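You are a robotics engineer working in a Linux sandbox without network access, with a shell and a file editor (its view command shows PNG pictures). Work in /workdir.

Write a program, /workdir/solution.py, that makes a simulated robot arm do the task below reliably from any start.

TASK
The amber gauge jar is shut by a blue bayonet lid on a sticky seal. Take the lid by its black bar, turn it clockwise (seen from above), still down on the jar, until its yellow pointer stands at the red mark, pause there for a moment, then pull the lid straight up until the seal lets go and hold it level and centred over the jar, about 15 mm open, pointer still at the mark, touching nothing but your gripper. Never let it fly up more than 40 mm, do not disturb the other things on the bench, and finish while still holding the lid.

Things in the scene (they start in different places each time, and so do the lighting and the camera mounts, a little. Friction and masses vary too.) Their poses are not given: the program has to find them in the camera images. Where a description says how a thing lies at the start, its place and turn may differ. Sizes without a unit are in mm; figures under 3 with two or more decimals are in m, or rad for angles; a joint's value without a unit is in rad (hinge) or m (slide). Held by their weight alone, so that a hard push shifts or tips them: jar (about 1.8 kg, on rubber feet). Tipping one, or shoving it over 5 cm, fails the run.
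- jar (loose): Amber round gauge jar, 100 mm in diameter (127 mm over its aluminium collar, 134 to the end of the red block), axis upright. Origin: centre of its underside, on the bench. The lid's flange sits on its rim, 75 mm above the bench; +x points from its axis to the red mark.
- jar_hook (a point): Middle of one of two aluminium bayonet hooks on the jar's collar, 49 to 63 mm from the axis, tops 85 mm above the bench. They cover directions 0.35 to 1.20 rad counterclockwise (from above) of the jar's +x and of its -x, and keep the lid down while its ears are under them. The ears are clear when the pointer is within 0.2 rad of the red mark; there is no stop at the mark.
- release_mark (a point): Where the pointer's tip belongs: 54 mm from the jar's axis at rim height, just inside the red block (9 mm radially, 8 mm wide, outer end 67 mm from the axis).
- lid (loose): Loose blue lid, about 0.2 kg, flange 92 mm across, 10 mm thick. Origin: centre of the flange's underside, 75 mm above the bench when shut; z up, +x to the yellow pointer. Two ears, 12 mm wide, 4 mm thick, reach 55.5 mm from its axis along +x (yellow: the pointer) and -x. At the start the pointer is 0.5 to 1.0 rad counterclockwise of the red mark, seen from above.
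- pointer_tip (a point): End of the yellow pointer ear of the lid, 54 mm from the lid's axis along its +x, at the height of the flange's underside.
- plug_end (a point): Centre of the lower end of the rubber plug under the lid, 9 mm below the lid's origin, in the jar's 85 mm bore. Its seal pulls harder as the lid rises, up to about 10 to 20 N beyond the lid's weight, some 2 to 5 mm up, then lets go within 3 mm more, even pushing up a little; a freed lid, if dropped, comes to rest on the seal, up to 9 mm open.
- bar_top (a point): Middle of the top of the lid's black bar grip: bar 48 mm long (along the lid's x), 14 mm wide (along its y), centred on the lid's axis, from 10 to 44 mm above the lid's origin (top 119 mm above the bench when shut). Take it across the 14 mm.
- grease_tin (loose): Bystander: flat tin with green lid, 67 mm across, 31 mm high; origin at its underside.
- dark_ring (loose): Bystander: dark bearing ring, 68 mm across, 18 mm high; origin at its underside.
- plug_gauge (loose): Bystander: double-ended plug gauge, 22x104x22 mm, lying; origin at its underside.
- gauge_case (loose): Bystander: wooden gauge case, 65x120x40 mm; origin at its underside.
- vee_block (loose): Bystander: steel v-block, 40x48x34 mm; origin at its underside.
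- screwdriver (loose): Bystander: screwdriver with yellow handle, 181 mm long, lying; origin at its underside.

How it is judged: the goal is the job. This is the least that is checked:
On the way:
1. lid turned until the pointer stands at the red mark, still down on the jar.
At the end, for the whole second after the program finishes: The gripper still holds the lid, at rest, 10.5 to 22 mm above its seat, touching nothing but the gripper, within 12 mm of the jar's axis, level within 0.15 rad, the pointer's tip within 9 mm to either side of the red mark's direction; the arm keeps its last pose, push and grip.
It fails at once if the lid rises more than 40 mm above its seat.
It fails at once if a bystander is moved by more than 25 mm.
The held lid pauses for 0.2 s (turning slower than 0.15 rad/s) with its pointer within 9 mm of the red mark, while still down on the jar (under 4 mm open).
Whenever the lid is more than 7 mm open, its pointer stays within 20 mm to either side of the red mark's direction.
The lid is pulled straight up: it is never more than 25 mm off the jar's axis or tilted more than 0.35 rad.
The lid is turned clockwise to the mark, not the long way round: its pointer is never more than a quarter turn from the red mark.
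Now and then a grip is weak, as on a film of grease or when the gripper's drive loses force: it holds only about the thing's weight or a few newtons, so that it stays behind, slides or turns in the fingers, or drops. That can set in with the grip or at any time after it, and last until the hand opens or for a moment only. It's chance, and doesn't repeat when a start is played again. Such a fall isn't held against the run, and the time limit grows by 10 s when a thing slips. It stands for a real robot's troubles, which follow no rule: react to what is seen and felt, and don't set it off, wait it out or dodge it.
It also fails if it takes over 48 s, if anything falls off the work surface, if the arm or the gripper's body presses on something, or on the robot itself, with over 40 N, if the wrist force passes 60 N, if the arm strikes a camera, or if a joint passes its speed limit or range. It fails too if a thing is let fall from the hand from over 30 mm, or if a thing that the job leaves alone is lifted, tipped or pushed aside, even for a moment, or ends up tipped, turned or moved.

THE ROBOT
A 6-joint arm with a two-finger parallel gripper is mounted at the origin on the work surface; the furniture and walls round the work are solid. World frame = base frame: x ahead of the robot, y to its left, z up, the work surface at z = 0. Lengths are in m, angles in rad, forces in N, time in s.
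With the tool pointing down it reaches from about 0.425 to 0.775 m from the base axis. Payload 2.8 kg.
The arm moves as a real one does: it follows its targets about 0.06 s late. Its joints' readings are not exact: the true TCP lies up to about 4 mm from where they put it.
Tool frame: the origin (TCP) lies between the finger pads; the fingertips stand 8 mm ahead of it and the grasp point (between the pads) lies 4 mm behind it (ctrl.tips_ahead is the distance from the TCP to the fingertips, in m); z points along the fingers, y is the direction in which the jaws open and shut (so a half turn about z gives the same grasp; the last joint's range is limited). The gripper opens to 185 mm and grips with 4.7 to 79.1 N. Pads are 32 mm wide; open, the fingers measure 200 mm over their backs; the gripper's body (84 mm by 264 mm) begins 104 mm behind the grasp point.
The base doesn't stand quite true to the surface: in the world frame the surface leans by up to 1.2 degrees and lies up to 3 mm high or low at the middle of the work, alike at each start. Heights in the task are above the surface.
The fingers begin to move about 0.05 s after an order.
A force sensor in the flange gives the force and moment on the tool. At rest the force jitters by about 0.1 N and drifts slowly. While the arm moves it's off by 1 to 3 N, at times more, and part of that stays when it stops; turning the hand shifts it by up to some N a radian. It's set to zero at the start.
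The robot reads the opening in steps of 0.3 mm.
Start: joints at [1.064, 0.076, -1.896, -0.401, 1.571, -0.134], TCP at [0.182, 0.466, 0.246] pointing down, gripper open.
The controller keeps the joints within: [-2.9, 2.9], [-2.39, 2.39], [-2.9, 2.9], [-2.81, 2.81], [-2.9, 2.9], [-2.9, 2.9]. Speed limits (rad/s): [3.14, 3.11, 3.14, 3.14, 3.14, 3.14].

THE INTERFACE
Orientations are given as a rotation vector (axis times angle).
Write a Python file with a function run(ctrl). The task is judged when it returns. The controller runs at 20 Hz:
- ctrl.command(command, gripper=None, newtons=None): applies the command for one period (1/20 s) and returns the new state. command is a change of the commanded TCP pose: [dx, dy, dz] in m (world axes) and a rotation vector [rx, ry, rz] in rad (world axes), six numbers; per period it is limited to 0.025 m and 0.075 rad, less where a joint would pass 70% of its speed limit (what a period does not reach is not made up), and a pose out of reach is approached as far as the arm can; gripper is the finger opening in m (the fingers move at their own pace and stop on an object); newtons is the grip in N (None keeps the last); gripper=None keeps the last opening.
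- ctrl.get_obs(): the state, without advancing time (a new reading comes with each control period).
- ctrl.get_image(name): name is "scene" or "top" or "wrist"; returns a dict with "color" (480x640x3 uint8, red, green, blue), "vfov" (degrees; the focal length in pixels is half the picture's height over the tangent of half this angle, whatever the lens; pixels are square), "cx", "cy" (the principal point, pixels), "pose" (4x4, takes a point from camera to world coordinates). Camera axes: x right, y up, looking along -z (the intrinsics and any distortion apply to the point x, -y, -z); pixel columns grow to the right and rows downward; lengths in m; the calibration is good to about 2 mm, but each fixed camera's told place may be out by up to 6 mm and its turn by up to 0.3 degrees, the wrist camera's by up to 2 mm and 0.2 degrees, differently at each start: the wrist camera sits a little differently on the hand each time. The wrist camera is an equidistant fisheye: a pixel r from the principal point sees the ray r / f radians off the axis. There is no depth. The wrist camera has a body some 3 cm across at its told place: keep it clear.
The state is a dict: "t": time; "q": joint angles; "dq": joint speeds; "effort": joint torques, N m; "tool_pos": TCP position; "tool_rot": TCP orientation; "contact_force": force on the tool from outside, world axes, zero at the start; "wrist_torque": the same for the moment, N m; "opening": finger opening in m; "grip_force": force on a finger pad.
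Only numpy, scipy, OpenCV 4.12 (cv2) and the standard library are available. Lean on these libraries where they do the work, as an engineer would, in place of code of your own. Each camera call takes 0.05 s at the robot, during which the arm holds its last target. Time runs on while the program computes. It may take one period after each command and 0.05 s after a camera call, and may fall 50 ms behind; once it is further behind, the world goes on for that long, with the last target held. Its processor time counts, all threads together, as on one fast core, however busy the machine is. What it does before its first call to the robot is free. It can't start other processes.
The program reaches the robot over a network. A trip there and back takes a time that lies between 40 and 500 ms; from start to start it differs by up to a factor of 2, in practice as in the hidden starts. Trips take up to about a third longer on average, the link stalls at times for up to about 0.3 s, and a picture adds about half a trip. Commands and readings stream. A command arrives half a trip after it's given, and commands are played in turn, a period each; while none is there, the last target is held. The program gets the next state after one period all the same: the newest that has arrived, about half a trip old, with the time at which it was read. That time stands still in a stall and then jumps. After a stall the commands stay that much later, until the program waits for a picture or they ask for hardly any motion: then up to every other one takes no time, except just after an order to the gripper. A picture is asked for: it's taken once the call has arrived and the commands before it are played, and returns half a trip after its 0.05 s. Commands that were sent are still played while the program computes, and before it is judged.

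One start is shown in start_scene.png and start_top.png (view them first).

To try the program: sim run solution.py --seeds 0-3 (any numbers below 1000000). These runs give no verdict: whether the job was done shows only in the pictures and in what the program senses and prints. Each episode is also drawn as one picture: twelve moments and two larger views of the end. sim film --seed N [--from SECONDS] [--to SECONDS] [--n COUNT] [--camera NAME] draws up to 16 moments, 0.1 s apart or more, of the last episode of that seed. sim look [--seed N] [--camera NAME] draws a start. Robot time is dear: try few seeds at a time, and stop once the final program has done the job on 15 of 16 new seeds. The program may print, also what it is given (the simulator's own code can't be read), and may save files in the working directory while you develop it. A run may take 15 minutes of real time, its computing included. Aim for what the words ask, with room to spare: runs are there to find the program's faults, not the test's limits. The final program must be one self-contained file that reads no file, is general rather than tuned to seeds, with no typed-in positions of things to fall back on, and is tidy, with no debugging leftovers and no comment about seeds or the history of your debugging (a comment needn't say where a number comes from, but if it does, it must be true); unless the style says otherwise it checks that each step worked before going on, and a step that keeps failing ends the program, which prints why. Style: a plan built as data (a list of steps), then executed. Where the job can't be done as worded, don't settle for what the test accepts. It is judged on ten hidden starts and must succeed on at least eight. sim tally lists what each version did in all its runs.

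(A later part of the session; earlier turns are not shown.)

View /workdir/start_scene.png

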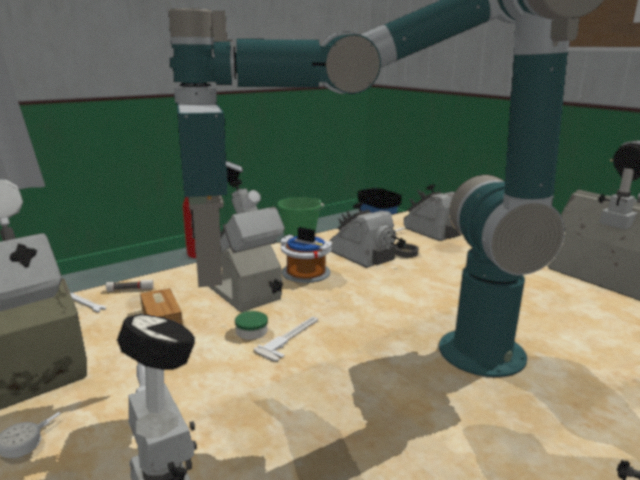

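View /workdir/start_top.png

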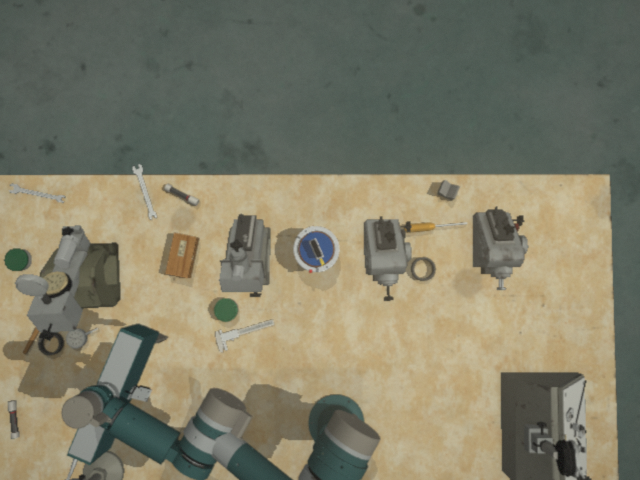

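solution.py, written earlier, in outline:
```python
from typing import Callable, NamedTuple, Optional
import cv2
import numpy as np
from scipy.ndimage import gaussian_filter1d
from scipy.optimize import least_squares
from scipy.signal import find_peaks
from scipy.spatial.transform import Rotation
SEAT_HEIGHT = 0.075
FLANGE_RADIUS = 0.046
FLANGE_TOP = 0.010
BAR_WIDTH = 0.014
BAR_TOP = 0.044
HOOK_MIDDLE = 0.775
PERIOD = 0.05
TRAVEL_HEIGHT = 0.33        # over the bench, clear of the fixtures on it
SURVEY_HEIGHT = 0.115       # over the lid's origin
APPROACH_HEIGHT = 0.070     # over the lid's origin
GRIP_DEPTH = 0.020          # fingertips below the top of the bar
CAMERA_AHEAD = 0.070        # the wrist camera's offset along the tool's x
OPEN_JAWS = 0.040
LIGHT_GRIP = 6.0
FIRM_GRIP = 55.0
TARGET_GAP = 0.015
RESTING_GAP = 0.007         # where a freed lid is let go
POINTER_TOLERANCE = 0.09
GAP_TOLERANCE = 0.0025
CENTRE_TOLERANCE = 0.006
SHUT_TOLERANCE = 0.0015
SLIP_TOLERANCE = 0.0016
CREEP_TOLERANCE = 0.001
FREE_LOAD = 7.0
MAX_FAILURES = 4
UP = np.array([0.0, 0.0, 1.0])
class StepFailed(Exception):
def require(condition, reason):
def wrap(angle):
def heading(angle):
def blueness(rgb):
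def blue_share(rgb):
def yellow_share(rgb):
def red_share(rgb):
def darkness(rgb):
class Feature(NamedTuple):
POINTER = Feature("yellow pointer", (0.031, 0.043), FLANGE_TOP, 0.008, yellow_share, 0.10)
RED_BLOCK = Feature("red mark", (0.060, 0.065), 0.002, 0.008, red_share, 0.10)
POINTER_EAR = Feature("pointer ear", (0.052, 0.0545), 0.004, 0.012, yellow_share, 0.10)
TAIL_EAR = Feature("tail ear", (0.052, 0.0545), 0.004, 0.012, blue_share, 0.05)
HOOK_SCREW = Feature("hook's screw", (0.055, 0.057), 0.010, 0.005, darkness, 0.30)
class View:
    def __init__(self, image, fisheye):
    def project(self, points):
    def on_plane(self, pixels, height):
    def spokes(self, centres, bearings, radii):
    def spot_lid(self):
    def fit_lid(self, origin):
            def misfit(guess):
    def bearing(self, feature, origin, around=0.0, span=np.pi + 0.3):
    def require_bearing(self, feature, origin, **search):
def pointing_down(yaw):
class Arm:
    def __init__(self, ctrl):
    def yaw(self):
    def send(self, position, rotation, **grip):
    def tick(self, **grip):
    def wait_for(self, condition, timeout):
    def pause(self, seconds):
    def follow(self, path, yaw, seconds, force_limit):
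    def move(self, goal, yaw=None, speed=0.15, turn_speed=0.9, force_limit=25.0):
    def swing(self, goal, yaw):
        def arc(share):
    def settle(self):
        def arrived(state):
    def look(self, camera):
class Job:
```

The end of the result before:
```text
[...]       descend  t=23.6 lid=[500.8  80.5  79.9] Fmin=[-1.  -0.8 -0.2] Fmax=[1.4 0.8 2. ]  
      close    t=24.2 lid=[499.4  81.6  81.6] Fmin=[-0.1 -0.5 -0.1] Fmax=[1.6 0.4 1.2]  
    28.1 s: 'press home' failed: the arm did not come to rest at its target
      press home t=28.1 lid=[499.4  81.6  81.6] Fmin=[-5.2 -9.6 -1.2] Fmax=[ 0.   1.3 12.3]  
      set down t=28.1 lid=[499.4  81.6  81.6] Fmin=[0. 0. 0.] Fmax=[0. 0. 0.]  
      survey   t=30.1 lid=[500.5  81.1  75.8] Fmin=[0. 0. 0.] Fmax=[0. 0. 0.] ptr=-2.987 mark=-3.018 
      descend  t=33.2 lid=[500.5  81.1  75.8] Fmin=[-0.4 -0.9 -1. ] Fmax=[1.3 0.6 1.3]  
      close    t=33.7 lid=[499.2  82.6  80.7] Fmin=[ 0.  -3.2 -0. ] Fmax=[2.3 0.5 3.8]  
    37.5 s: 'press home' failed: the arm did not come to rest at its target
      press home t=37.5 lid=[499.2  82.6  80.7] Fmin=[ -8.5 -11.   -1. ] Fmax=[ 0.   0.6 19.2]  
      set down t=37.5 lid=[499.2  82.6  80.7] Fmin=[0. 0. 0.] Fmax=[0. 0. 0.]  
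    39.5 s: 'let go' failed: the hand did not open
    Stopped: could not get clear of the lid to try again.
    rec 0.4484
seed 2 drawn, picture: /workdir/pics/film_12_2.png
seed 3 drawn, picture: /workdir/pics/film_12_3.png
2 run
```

```bash
cd /workdir; python3 - <<'E'
import pickle,cv2,numpy as np
np.set_printoptions(precision=1,suppress=True,linewidth=200)
rows=[]
for k in('0.4331','0.4484'):
    I,L=pickle.load(open(f'dev/rec/{k}.pkl','rb'))
    print([t for n,_,_,t in I])
    W=[cv2.resize(im['color'][(50 if t=='survey' else 150):,225:465,::-1][:220],None,fx=1.6,fy=1.6,interpolation=cv2.INTER_CUBIC) for n,im,_,t in I[8:]]
    W=(W+[W[0]*0]*12)[:12 if k=='0.4331' else 8]
    rows+=[np.hstack(W[k:k+4]) for k in range(0,len(W),4)]
    for i,(t,o) in enumerate(L):
        if t in('press home','let go') and i%3==0: print(t,round(o['t'],2),o['tool_pos']*1000,o['contact_force'],o['wrist_torque']*10,round(o['opening']*1e3,1),round(o['grip_force'],1),o['dq']*100)
cv2.imwrite('m.png',np.vstack(rows))
E
```

View /workdir/m.png

View /workdir/pics/film_12_3.png

```text
['locate', 'survey', 'close', 'squeeze', 'turn', 'pull', 'hold', 'set down', 'survey', 'close', 'press home', 'survey', 'close', 'press home', 'squeeze', 'turn', 'pull', 'hold']
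let go 18.66 [583.7  67.7 120.2] [-2.9 -1.8  0.1] [-1.4 -0.4 -0.3] 14.4 0.0 [-0.2 -0.1 -0.5  0.2  1.1 -0. ]
let go 18.81 [583.7  67.7 120.2] [-3.1 -0.9 -0.3] [-0.  -0.2 -0.3] 35.6 0.0 [-0.1 -0.   0.   0.1  0.1  0.1]
press home 24.13 [583.5  68.  111.5] [-2.2 -0.1  0.6] [ 1.9 -3.7 -0.4] 14.1 6.0 [-0.2  0.1  0.2  0.  -0.3 -0.1]
press home 24.24 [583.5  68.  111.5] [-2.2  0.   0.5] [ 2.  -3.7 -0.4] 14.1 6.0 [ 0.1  0.  -0.  -0.  -0.1  0.1]
press home 24.43 [583.7  68.  111.7] [-3.5 -0.5 -0.5] [ 1.3 -0.1 -0.4] 14.1 6.0 [-0.1  0.1 -0.3 -1.1 -0.2 -0. ]
press home 24.57 [583.9  68.  111.1] [-4.8 -0.8  4.3] [ 1.2  4.4 -0.4] 14.1 6.0 [ 0.   1.7 -0.8 -3.2  0.1 -0.1]
press home 24.73 [584.3  68.  110.1] [-9.8 -1.2 11. ] [ 0.4 15.7 -0.8] 14.1 6.0 [-0.3  1.5 -1.1 -3.4 -0.1 -0.1]
press home 24.88 [584.4  68.  108.7] [-9.2 -0.1  9.9] [ 0.8 14.3 -0.8] 14.1 6.0 [ 0.1  2.9 -1.9 -3.3  0.4 -0.1]
press home 25.03 [584.2  68.1 106.7] [-9.2  0.4  9.1] [ 2.8 14.  -0.8] 14.1 6.0 [ 0.1  2.9 -1.4 -3.6  0.1 -0.2]
press home 25.06 [584.2  68.1 106.4] [-9.3  0.5  9. ] [ 3.3 13.8 -0.9] 14.1 6.0 [ 0.1  2.4 -1.7 -3.8 -0.1 -0.1]
press home 25.33 [585.   67.9 105.3] [-8.3 -3.  11.9] [-4.4 12.9 -0.6] 14.1 6.0 [-0.2  1.4 -0.7 -3.8 -0.3 -0.1]
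press home 25.48 [585.3  67.9 104.3] [-7.4 -4.  12.3] [-7.4  8.  -1. ] 14.1 6.0 [-0.   1.7 -0.6 -2.5 -0.1 -0. ]
press home 25.62 [585.4  67.8 103.4] [-6.1 -4.4 11.6] [-8.   6.4 -1.1] 14.1 6.0 [ 0.   1.  -0.4 -1.6 -0.   0.1]
press home 25.77 [585.4  67.8 103. ] [-5.9 -4.5 11.6] [-8.1  5.7 -1.1] 14.1 6.0 [-0.2  0.6 -0.1 -0.2  0.2  0.1]
let go 26.12 [585.4  67.9 102.9] [-3.2 -2.   4.1] [-1.6  0.3 -0.5] 14.1 0.5 [ 0.6  1.1 -1.4  0.8  1.4 -0.4]
let go 26.27 [584.3  67.9 101.2] [-3.2 -0.3  4.2] [ 2.  -1.1 -0.3] 35.0 1.9 [ 0.3  0.1 -0.1  0.2  0.1  0.1]
press home 31.77 [581.6  68.6 108.3] [-1.5 -1.1  0.9] [-1.4 -2.9 -0. ] 14.1 6.0 [-0.1  0.2  0.   0.1  0.1  0.1]
press home 31.92 [581.7  68.6 108.3] [-3.2 -1.1  1.3] [-1.1  1.  -0.1] 14.1 6.0 [-0.   0.9  0.  -1.2 -0.1  0.1]
press home 32.07 [582.2  68.5 107.9] [-7.  -2.8  8.5] [-5.5 10.8  0.1] 14.1 6.0 [ 0.1  1.  -1.  -3.5  0.   0.2]
press home 32.21 [582.7  68.5 107.3] [-8.7 -3.9 12.2] [-8.7 13.8 -0.2] 14.1 6.0 [ 0.   1.7 -1.  -4.1 -1.2 -0. ]
press home 32.37 [583.2  68.2 106. ] [-6.9 -5.1 12.7] [-11.9  10.4  -0. ] 14.1 6.0 [-0.2  2.4 -0.9 -3.8 -0.4 -0.2]
press home 32.48 [583.4  67.9 105. ] [-7.1 -6.9 13. ] [-14.3   8.   -0.3] 14.1 6.0 [ 0.   2.4 -0.8 -3.7 -0.2 -0.1]
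press home 32.67 [582.9  68.  102.6] [ 2.  -3.6  3.1] [ -6.8 -11.5  -0.5] 14.1 6.0 [ 0.1  1.1 -0.3 -1.6 -0.  -0.1]
press home 32.83 [583.1  68.  102. ] [ 1.1 -4.6  4.6] [-8.9 -9.7 -0.3] 14.1 6.0 [-0.1  0.4 -0.5 -0.4 -0.1 -0.1]
['locate', 'survey', 'close', 'squeeze', 'turn', 'pull', 'hold', 'set down', 'survey', 'close', 'survey', 'close']
let go 18.73 [501.6  79.9 121.3] [ 0.2 -1.2 -2.6] [ 0.3  1.7 -0. ] 13.8 55.0 [-0.  -0.1 -0.  -0.8 -0.2 -0.1]
let go 18.87 [501.9  79.9 121.2] [ 0.4 -1.7 -0.5] [-0.3  0.  -0.1] 16.9 0.0 [ 0.2  0.8 -0.  -1.5 -0.  -0.2]
let go 19.02 [501.9  79.9 120.9] [ 0.3 -1.4 -0.7] [-0.4 -0.  -0.1] 37.5 0.0 [-0.1  0.4 -0.1  0.1  0.2  0. ]
press home 24.54 [501.   81.2 112.5] [ 0.2 -0.1  0.5] [ 4.9  0.5 -0.2] 14.1 6.0 [-0.  -0.2 -0.1 -0.1  0.1 -0.1]
press home 24.7 [501.1  81.2 112.6] [-0.3 -0.7  0.1] [3.9 3.  0.1] 14.1 6.0 [ 0.  -0.1 -0.1 -1.1 -0.2  0. ]
press home 24.84 [501.4  81.2 112.4] [-1.4 -1.5  1.9] [0.9 4.9 0.2] 14.1 6.0 [-0.   1.9 -1.  -3.4 -0.3  0.1]
press home 24.99 [501.9  81.  111.5] [-3.  -4.5  7.3] [-7.7  7.6  0.4] 14.1 6.0 [-0.2  2.4 -1.  -4.6 -1.1  0.1]
press home 25.13 [502.4  80.5 110.5] [-2.1 -6.8  9. ] [-13.2   6.2   0.4] 14.7 5.9 [ 0.3  2.5 -1.1 -5.  -0.7 -0.3]
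press home 25.28 [502.9  79.9 109.3] [ -2.  -10.   11.3] [-21.    6.5   0.4] 15.3 5.7 [ 0.3  3.1 -1.5 -5.1 -1.7 -0.1]
press home 25.44 [503.3  79.9 107.7] [-0.8 -9.6 11.3] [-19.    2.7   0.3] 15.3 5.8 [-0.1  3.  -1.1 -5.   0.4  0.2]
press home 25.58 [503.5  79.9 106.4] [-0.6 -9.9 11.5] [-19.5   1.9   0.3] 15.3 6.0 [-0.1  2.7 -1.2 -4.3 -0.   0.1]
press home 25.75 [503.7  79.9 105. ] [ -0.1 -10.1  12.4] [-19.9   1.    0.2] 15.7 6.1 [-0.2  2.  -0.9 -3.5 -0.1  0. ]
press home 25.88 [503.8  79.9 104.3] [  0.3 -10.6  13. ] [-20.    0.4   0.1] 15.7 6.1 [ 0.2  1.3 -0.7 -2.  -0.1  0.1]
press home 26.04 [503.9  79.9 103.9] [  0.4 -10.6  12.5] [-20.2   0.2   0.1] 15.7 6.1 [ 0.2  0.2  0.  -0.4 -0.3  0.1]
press home 26.2 [503.9  79.9 103.9] [  0.1 -10.5  12.8] [-20.    0.4   0.2] 15.7 6.1 [ 0.2 -0.   0.1 -0.1  0.  -0.1]
press home 26.34 [503.9  79.9 103.9] [  0.4 -10.5  12.3] [-20.    0.4   0.2] 15.7 6.1 [ 0.1  0.1 -0.1 -0.   0.3 -0. ]
press home 26.49 [503.9  79.9 103.9] [  0.5 -10.5  12.7] [-20.    0.4   0.1] 15.7 6.1 [-0.1  0.1 -0.3  0.1  0.1 -0.3]
press home 26.65 [503.9  79.9 103.9] [ -0.  -10.8  12.3] [-20.    0.4   0.2] 15.7 6.1 [-0.1  0.   0.  -0.1 -0.1  0. ]
press home 26.8 [503.9  79.9 103.9] [  0.4 -10.5  12.6] [-20.    0.3   0.2] 15.7 6.1 [ 0.1 -0.   0.   0.1  0.   0.1]
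press home 26.95 [503.9  79.9 103.9] [  0.4 -10.6  12.4] [-20.1   0.5   0.2] 15.7 6.1 [-0.1 -0.2 -0.1 -0.   0.1 -0.4]
press home 27.09 [503.9  79.9 103.9] [  0.2 -10.3  12.5] [-20.    0.5   0.2] 15.7 6.1 [ 0.1 -0.1 -0.2  0.2  0.   0. ]
press home 27.25 [503.9  79.9 103.9] [  0.4 -10.6  12.5] [-20.    0.4   0.2] 15.7 6.1 [-0.1  0.  -0.2 -0.1  0.1  0.1]
press home 27.4 [503.9  79.9 103.9] [  0.5 -10.4  12.4] [-20.1   0.4   0.2] 15.7 6.1 [-0.  -0.   0.   0.1  0.  -0. ]
press home 27.55 [503.9  79.9 103.9] [  0.1 -10.3  12.4] [-20.    0.4   0.2] 15.7 6.1 [-0.1  0.1  0.   0.  -0.2  0. ]
press home 27.69 [503.9  79.9 103.9] [  0.3 -10.3  12.4] [-20.1   0.3   0.2] 15.7 6.1 [ 0.1 -0.1  0.1  0.3  0.1 -0.1]
press home 27.83 [503.9  79.9 103.9] [  0.3 -10.7  12.3] [-20.1   0.4   0.2] 15.7 6.1 [-0.1  0.  -0.1 -0.2  0.1  0.1]
press home 28.0 [503.9  79.9 103.9] [  0.4 -10.7  12.4] [-20.1   0.4   0.1] 15.7 6.1 [-0.3  0.1 -0.  -0.1 -0.2 -0. ]
let go 28.14 [503.9  79.9 103.9] [  0.6 -10.6  12.4] [-20.1   0.4   0.2] 15.7 6.1 [ 0.1  0.2 -0.1 -0.2 -0.2 -0.1]
let go 28.3 [503.4  80.  103.4] [-0.5 -3.9  1.7] [-4.7  2.3 -0.5] 18.7 0.9 [-0.1  0.8 -2.6  0.1 -0.9 -0.3]
let go 28.45 [502.5  80.1 102.3] [  1.8 -10.   10.1] [-18.7  -0.9   0.1] 37.8 5.2 [ 0.9 -0.2  0.1 -0.1  1.   0.1]
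press home 34.01 [501.   81.5 108.7] [ 0.4 -1.6  2.9] [1.1 0.4 0.4] 14.4 6.1 [-0.1 -0.1  0.   0.2  0.2 -0.2]
press home 34.16 [501.   81.5 108.7] [ 0.6 -1.5  3. ] [1.  0.4 0.4] 14.4 6.1 [ 0.1 -0.1 -0.1  0.1 -0.3  0.2]
press home 34.3 [501.   81.5 108.6] [ 0.2 -1.8  3.5] [0.6 2.1 0.5] 14.4 6.1 [ 0.   1.1 -0.4 -2.6 -0.1 -0.3]
press home 34.46 [501.5  81.2 107.8] [-1.2 -7.9  8.6] [-15.3   3.6   0.3] 14.7 6.0 [ 0.1  2.3 -1.1 -4.4 -1.4 -0.1]
press home 34.6 [501.9  80.7 106.7] [ -1.8 -10.6  11.1] [-21.7   6.2   0.3] 15.3 5.9 [-0.   2.7 -0.9 -4.9 -1.5  0.2]
press home 34.75 [502.3  80.3 105.5] [ -1.2 -10.9  12. ] [-22.3   3.7   0.2] 16.0 6.1 [ 0.   3.1 -1.6 -5.1  0.2 -0.1]
press home 34.91 [502.7  80.3 104. ] [ -0.  -11.1  12.7] [-22.3   1.2  -0.1] 16.3 6.1 [-0.1  3.1 -1.4 -4.9  0.2 -0.2]
press home 35.06 [502.9  80.3 102.6] [  0.3 -11.1  12.6] [-22.3  -0.3  -0.1] 16.3 6.1 [-0.   2.5 -1.  -4.3  0.1 -0. ]
press home 35.2 [503.   80.3 101.4] [  0.9 -11.   13. ] [-21.2  -0.9   0.1] 16.6 6.3 [-0.4  2.  -0.9 -2.6  0.   0. ]
press home 35.36 [503.3  80.3 101.1] [ -4.8 -11.3  21.5] [-20.9  13.4   1.1] 16.6 10.1 [ 0.1  0.5 -0.3 -1.7 -0.   0.2]
press home 35.5 [503.4  80.3 101. ] [ -5.7 -11.6  22.4] [-21.3  15.4   1.2] 16.6 10.3 [ 0.2 -0.2 -0.1 -0.2  0.  -0.1]
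press home 35.65 [503.4  80.3 101. ] [ -5.7 -11.5  22.4] [-21.3  15.2   1.3] 16.6 10.3 [-0.1  0.3 -0.1  0.3  0.   0. ]
press home 35.81 [503.4  80.3 101. ] [ -5.3 -11.3  22.4] [-21.2  15.4   1.2] 16.6 10.3 [ 0.4  0.1 -0.1 -0.  -0.  -0.2]
press home 35.94 [503.4  80.3 101. ] [ -5.5 -11.5  23.1] [-21.3  15.3   1.1] 16.6 10.3 [ 0.   0.  -0.4 -0.1 -0.1 -0.3]
press home 36.1 [503.4  80.3 101. ] [ -5.6 -11.6  22.3] [-21.3  15.3   1.2] 16.6 10.3 [ 0.  -0.  -0.1  0.   0.1  0. ]
press home 36.26 [503.4  80.3 101. ] [ -5.6 -11.5  22.6] [-21.2  15.3   1.1] 16.6 10.3 [ 0.1 -0.2 -0.1 -0.1 -0.2 -0.1]
press home 36.39 [503.4  80.3 101. ] [ -5.7 -11.7  22.6] [-21.3  15.3   1.2] 16.6 10.3 [-0.1  0.1  0.1  0.2  0.1 -0. ]
press home 36.55 [503.4  80.3 101. ] [ -5.6 -11.6  22.5] [-21.3  15.2   1.2] 16.6 10.3 [-0.1  0.1 -0.2 -0.   0.1  0. ]
press home 36.71 [503.4  80.3 101. ] [ -5.2 -11.4  22.5] [-21.2  15.3   1.2] 16.6 10.3 [ 0.1 -0.2 -0.   0.  -0.2  0. ]
press home 36.85 [503.4  80.3 101. ] [ -5.5 -11.4  22.5] [-21.2  15.3   1.2] 16.6 10.3 [-0.1  0.1  0.   0.2 -0.1 -0.2]
press home 37.0 [503.4  80.3 101. ] [ -5.8 -11.6  22.4] [-21.3  15.3   1.2] 16.6 10.3 [ 0.1 -0.4  0.   0.2  0.3  0.1]
press home 37.16 [503.4  80.3 101. ] [ -5.4 -11.4  22.5] [-21.3  15.3   1.2] 16.6 10.3 [ 0.1  0.1  0.  -0.1 -0.1  0.1]
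press home 37.3 [503.4  80.3 101. ] [ -5.5 -11.4  22.6] [-21.2  15.3   1.2] 16.6 10.3 [-0.1  0.  -0.   0.2  0.1  0. ]
press home 37.45 [503.4  80.3 101. ] [ -5.2 -11.5  22.8] [-21.3  15.3   1.3] 16.6 10.3 [ 0.   0.1  0.2 -0.3 -0.1 -0. ]
let go 37.61 [503.4  80.3 101. ] [ -5.6 -11.5  22.5] [-21.3  15.2   1.2] 16.6 10.3 [-0.1 -0.1  0.2  0.2 -0.2 -0.1]
let go 37.74 [503.4  79.9 100.9] [ -3.8 -15.1  20.4] [-30.1  11.1   1.1] 17.8 10.8 [ 0.  -0.3  0.1  0.1  0.2 -0.1]
let go 37.9 [503.3  80.  100.9] [ -4.  -14.5  20.6] [-29.4  11.4   1.1] 17.8 10.8 [ 0.2  0.2 -0.  -0.1  0.1 -0.1]
let go 38.06 [503.4  80.  100.9] [ -4.3 -14.5  20.3] [-29.5  11.3   1.1] 17.8 10.8 [-0.2  0.   0.1 -0.  -0.1  0.1]
let go 38.21 [503.3  79.9 100.9] [ -3.9 -14.4  20.4] [-29.4  11.4   1.1] 17.8 10.8 [-0.3  0.1  0.  -0.  -0.1  0. ]
let go 38.36 [503.3  80.  100.9] [ -4.2 -14.6  20.8] [-29.4  11.4   1.1] 17.8 10.8 [ 0.   0.1 -0.2 -0.2 -0.1 -0. ]
let go 38.49 [503.3  80.  100.9] [ -4.1 -14.5  20.4] [-29.4  11.4   1.1] 17.8 10.8 [-0.  -0.1 -0.2  0.1  0.1  0.1]
let go 38.66 [503.3  80.  100.9] [ -3.8 -14.6  20.4] [-29.4  11.3   1.1] 17.8 10.8 [ 0.1 -0.2 -0.1  0.1 -0.1  0.1]
let go 38.8 [503.3  80.  100.9] [ -4.  -14.6  20.7] [-29.4  11.4   1.1] 17.8 10.8 [ 0.   0.1 -0.1  0.  -0.   0. ]
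let go 38.94 [503.3  80.  100.9] [ -4.2 -14.6  20.3] [-29.5  11.3   1.1] 17.8 10.8 [ 0.1 -0.  -0.1 -0.   0.   0. ]
let go 39.09 [503.3  80.  100.9] [ -4.1 -14.6  20.6] [-29.4  11.4   1.1] 17.8 10.8 [-0.1 -0.4  0.  -0.1  0.1  0.2]
let go 39.25 [503.4  79.9 100.9] [ -4.2 -14.3  20.7] [-29.5  11.3   1.1] 17.8 10.8 [-0.2 -0.1  0.2 -0.1 -0.2  0.5]
let go 39.4 [503.3  80.  100.9] [ -4.  -14.6  20.5] [-29.4  11.4   1. ] 17.8 10.8 [-0.1 -0.3  0.2 -0.   0.  -0. ]
let go 39.55 [503.3  80.  100.9] [ -4.  -14.4  20.5] [-29.4  11.3   1. ] 17.8 10.8 [ 0.1  0.1 -0.1  0.4 -0.  -0.2]
```

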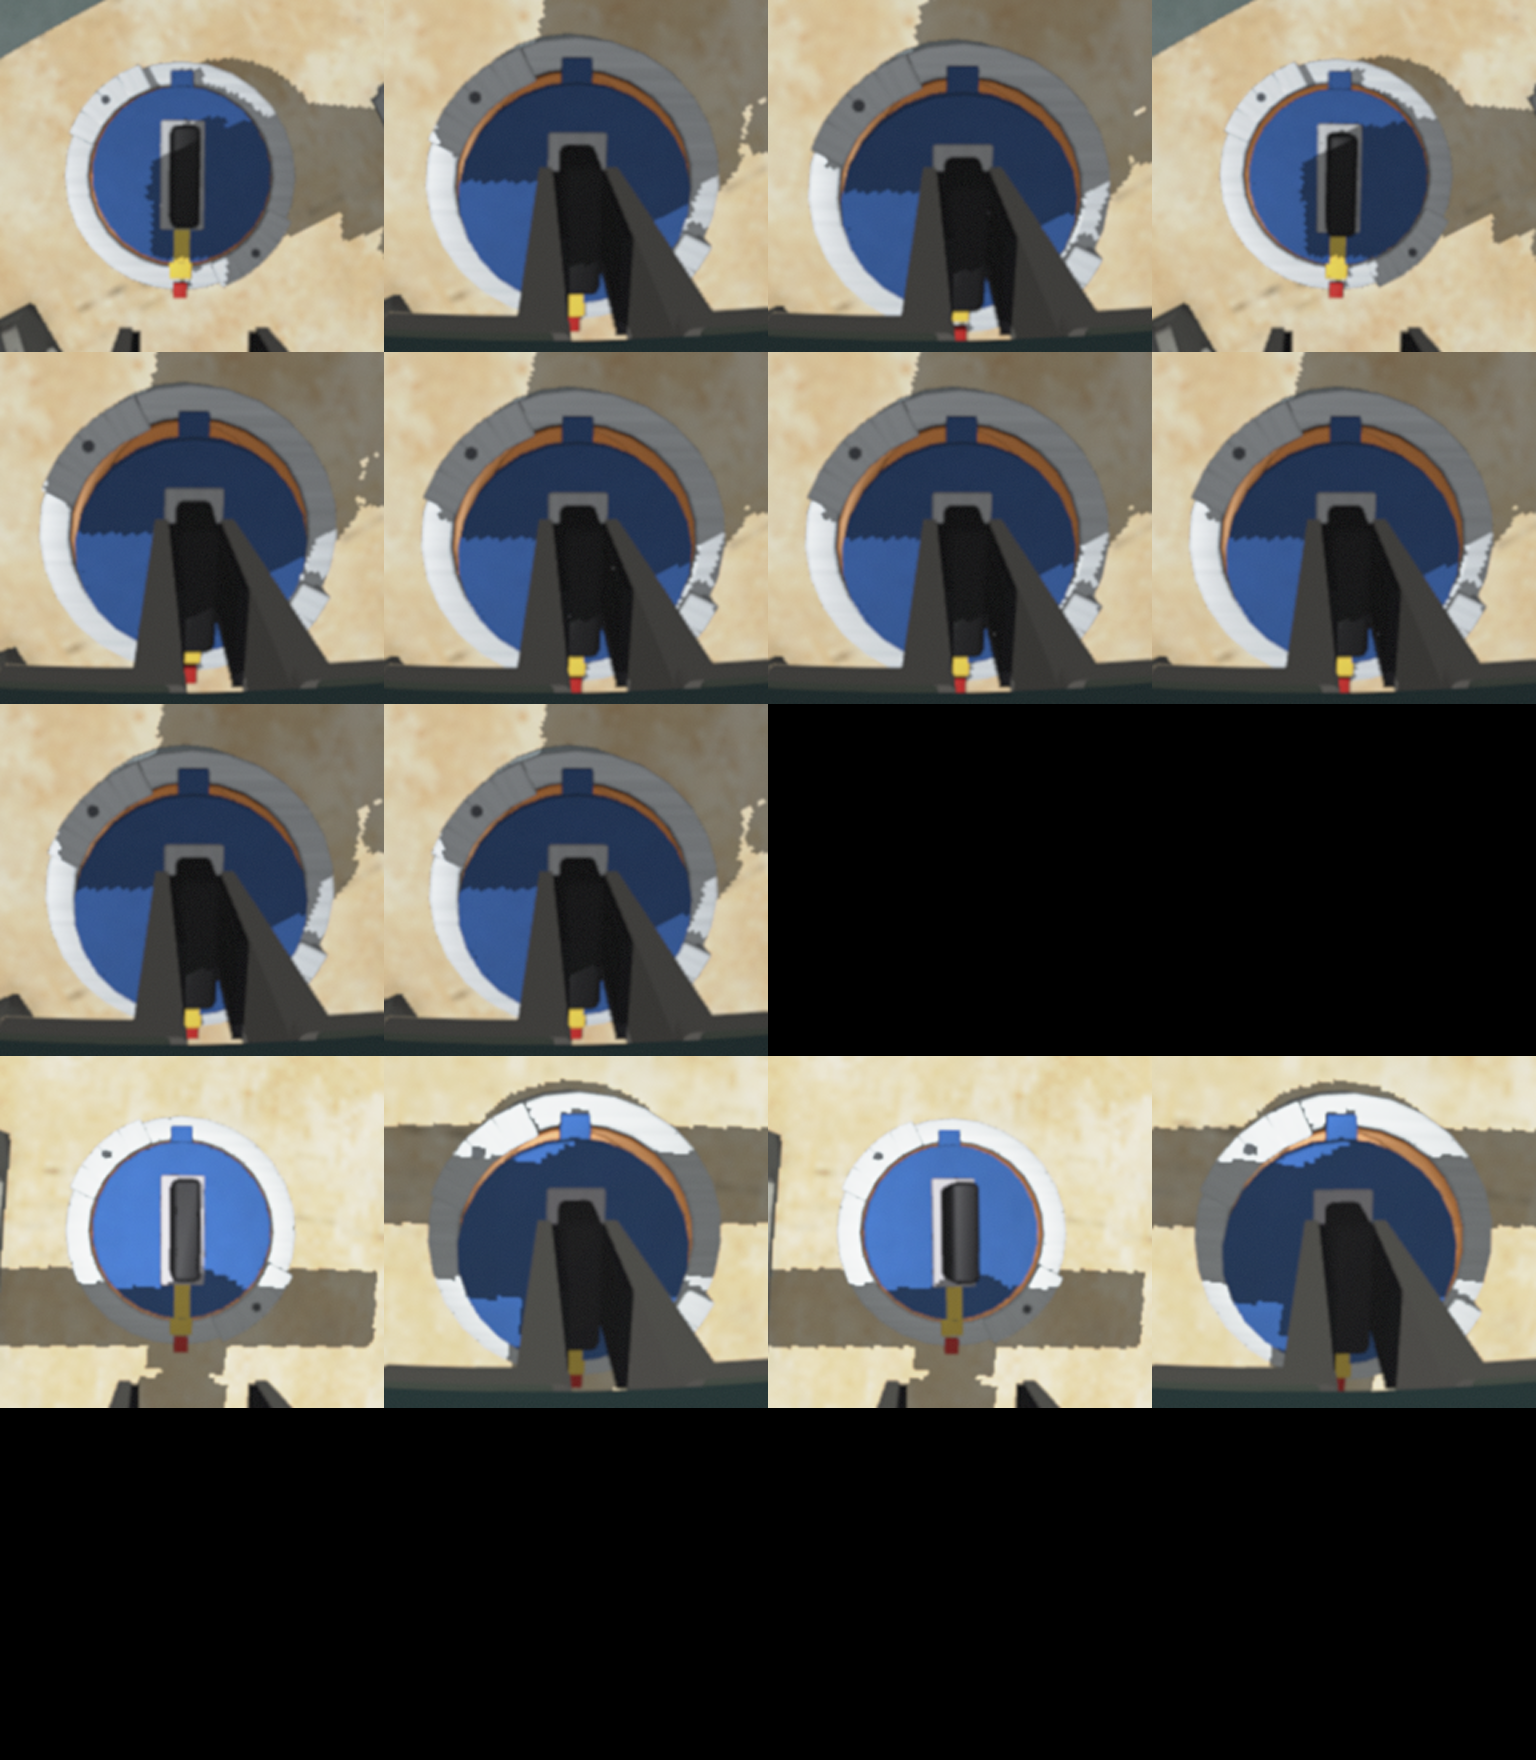

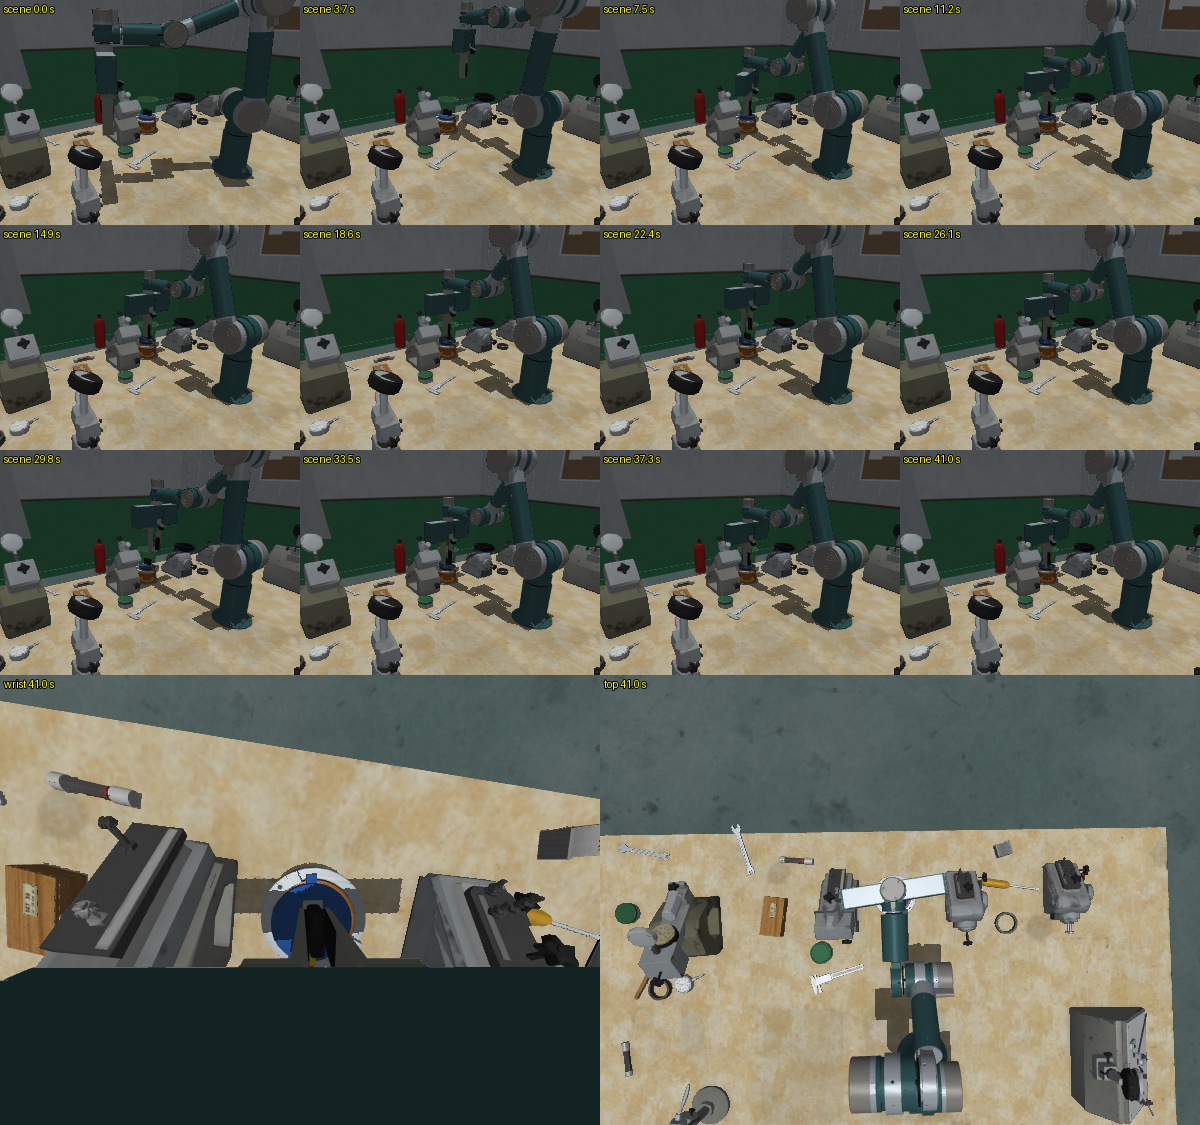

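```bash
cd /workdir; cat > dev/tilt.py <<'E'
import sys;sys.path.insert(0,'.')
from solution import *;import pickle,glob
np.set_printoptions(precision=1,suppress=True,linewidth=200)
def fit(self,origin,yaw):
    bearings = np.linspace(0, 2 * np.pi, 150, endpoint=False)
    step, window = 0.00025, np.arange(-4, 5); pitch=0.
    axis=heading(yaw+np.pi/2)
    for reach in (0.012, 0.005,0.004):
        R=Rotation.from_rotvec(axis*pitch)
        level = np.where(R.apply(heading(bearings)) @ (self.eye - origin) > FLANGE_RADIUS, 0, FLANGE_TOP)
        radii = FLANGE_RADIUS + np.arange(-reach, reach, step)
        P=origin+(heading(bearings)[:,None]*radii[:,None]+level[:,None,None]*UP)@R.as_matrix().T
        rgb=cv2.remap(self.rgb, self.project(P).astype(np.float32), None, cv2.INTER_LINEAR)
        blue = gaussian_filter1d(blue_share(rgb), 2, axis=1)
        inside, outside = blue[:, :-12], blue[:, 12:]
        border = np.pad((inside > 0.05) & (outside < 0.3 * inside), ((0, 0), (6, 6)))
        fall = np.maximum(gaussian_filter1d(rgb[..., 0] - rgb[..., 2], 2, axis=1, order=1), 1e-6)
        rows = np.flatnonzero(border.any(axis=1))
        peak = np.argmax(fall * border, axis=1)[rows]
        weights = fall[rows[:, None], peak[:, None] + window] ** 2
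        edge = radii[peak] + step * (weights @ window) / weights.sum(axis=1)
        rays=origin+R.apply(level[rows,None]*UP+heading(bearings[rows])*edge[:,None])-self.eye
        def misfit(g):
            M=Rotation.from_rotvec(axis*g[3]).as_matrix();e=(self.eye-g[:3])@M;d=rays@M
            o=e+d*((level[rows]-e[2])/d[:,2])[:,None]
            return np.hypot(o[:,0],o[:,1])-FLANGE_RADIUS
        f=least_squares(misfit,np.r_[origin,pitch],loss='cauchy',f_scale=.0003,x_scale=[.001]*3+[.03]);origin,pitch=f.x[:3],f.x[3]
    return origin,pitch,(abs(f.fun)<.0007).sum()
for k in sorted(glob.glob('dev/rec/*')):
    I,L=pickle.load(open(k,'rb'));print(k)
    for n,im,o,tag in I:
        if n!='wrist':continue
        v=View(im,True)
        if tag=='survey':c=v.fit_lid(v.spot_lid());continue
        c=v.fit_lid(c);x=Rotation.from_rotvec(o['tool_rot']).apply([1,0,0])
        c2,p,n=fit(v,c,np.arctan2(x[1],x[0]));print('  ',tag,c*1000,c2*1000,round(p,3),n)
E
python3 dev/tilt.py
```

```text
dev/rec/0.4201.pkl
   grip [497.9  94.3  73.2] [497.9  94.3  73.1] 0.004 111
   turn [498.3  95.2  73.4] [498.4  95.2  73.7] -0.017 110
   pull [497.7  96.8  87.9] [497.7  96.8  87.9] -0.0 111
   hold [497.8  96.7  87.9] [497.8  96.7  87.9] -0.001 111
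dev/rec/0.4308.pkl
   grip [493.1  47.3  72.7] [493.1  47.3  72.9] -0.013 114
   turn [493.9  47.9  72.6] [493.9  47.9  72.8] -0.014 112
   pull [493.7  48.3  87.3] [493.6  48.3  87.1] 0.012 111
   hold [493.7  48.3  87.3] [493.6  48.3  87.1] 0.014 111
dev/rec/0.4331.pkl
   close [582.2  67.5  72.3] [582.1  67.5  71.9] 0.029 114
   squeeze [582.3  67.5  72.3] [582.2  67.4  71.9] 0.029 113
   turn [582.4  68.   72.5] [582.5  68.   72.7] -0.009 115
   pull [582.2  68.2  86.9] [582.2  68.2  86.9] -0.003 114
   hold [582.   68.3  79.5] [582.1  68.3  80.1] -0.031 114
   set down [582.   68.3  79.5] [582.1  68.3  80.1] -0.032 113
   close [582.2  68.6  79.5] [582.4  68.6  80.1] -0.03 112
   press home [581.9  69.4  75.2] [582.6  69.3  76.7] -0.115 112
   close [579.9  69.1  76. ] [580.6  68.9  77.3] -0.124 110
   press home [579.8  69.6  73. ] [580.1  69.6  73.8] -0.044 112
   squeeze [579.8  69.6  73. ] [580.1  69.6  73.9] -0.046 112
   turn [579.8  69.7  73. ] [580.1  69.6  73.9] -0.049 112
   pull [578.1  70.7  85.7] [578.3  70.7  86.3] -0.034 113
   hold [578.1  70.6  85.7] [578.3  70.5  86.3] -0.035 113
dev/rec/0.4386.pkl
   grip [471.3  89.2  74.4] [471.3  89.2  74.5] -0.003 109
   turn [471.1  89.2  74.5] [471.1  89.2  74.7] -0.011 112
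   pull [470.8  90.3  89.3] [470.8  90.3  89.3] -0.002 112
   hold [470.8  90.3  89.2] [470.8  90.3  89.3] -0.002 112
dev/rec/0.4467.pkl
   grip [604.2 102.3  73.1] [604.2 102.2  72.9] 0.01 113
   turn [604.4 102.8  73.1] [604.5 102.8  73.1] -0.002 112
   pull [604.8 102.8  74.6] [605.  103.   75.6] -0.057 109
   set down [604.8 102.8  74.6] [605.  103.   75.6] -0.058 109
   grip [605.  104.5  72.9] [605.  104.6  73.2] -0.01 111
   turn [605.  104.5  73. ] [605.  104.6  73.2] -0.011 111
   pull [604.9 104.8  88.2] [604.9 104.8  88.2] -0.001 112
   hold [604.9 104.8  88.2] [604.9 104.8  88.2] 0.0 112
dev/rec/0.4484.pkl
   close [499.6  79.5  73.8] [499.6  79.5  73.8] 0.001 109
   squeeze [499.5  79.5  73.8] [499.5  79.5  73.7] 0.005 109
   turn [499.6  79.3  74. ] [499.5  79.3  73.8] 0.009 111
   pull [499.3  80.3  88.7] [499.3  80.3  88.5] 0.012 110
   hold [499.2  80.2  81.7] [499.2  80.2  81.5] 0.01 112
   set down [499.2  80.2  81.7] [499.2  80.2  81.5] 0.012 111
   close [499.4  81.6  81.6] [499.4  81.6  81.6] -0.0 111
   close [499.2  82.6  80.7] [499.3  82.6  81. ] -0.014 107
```

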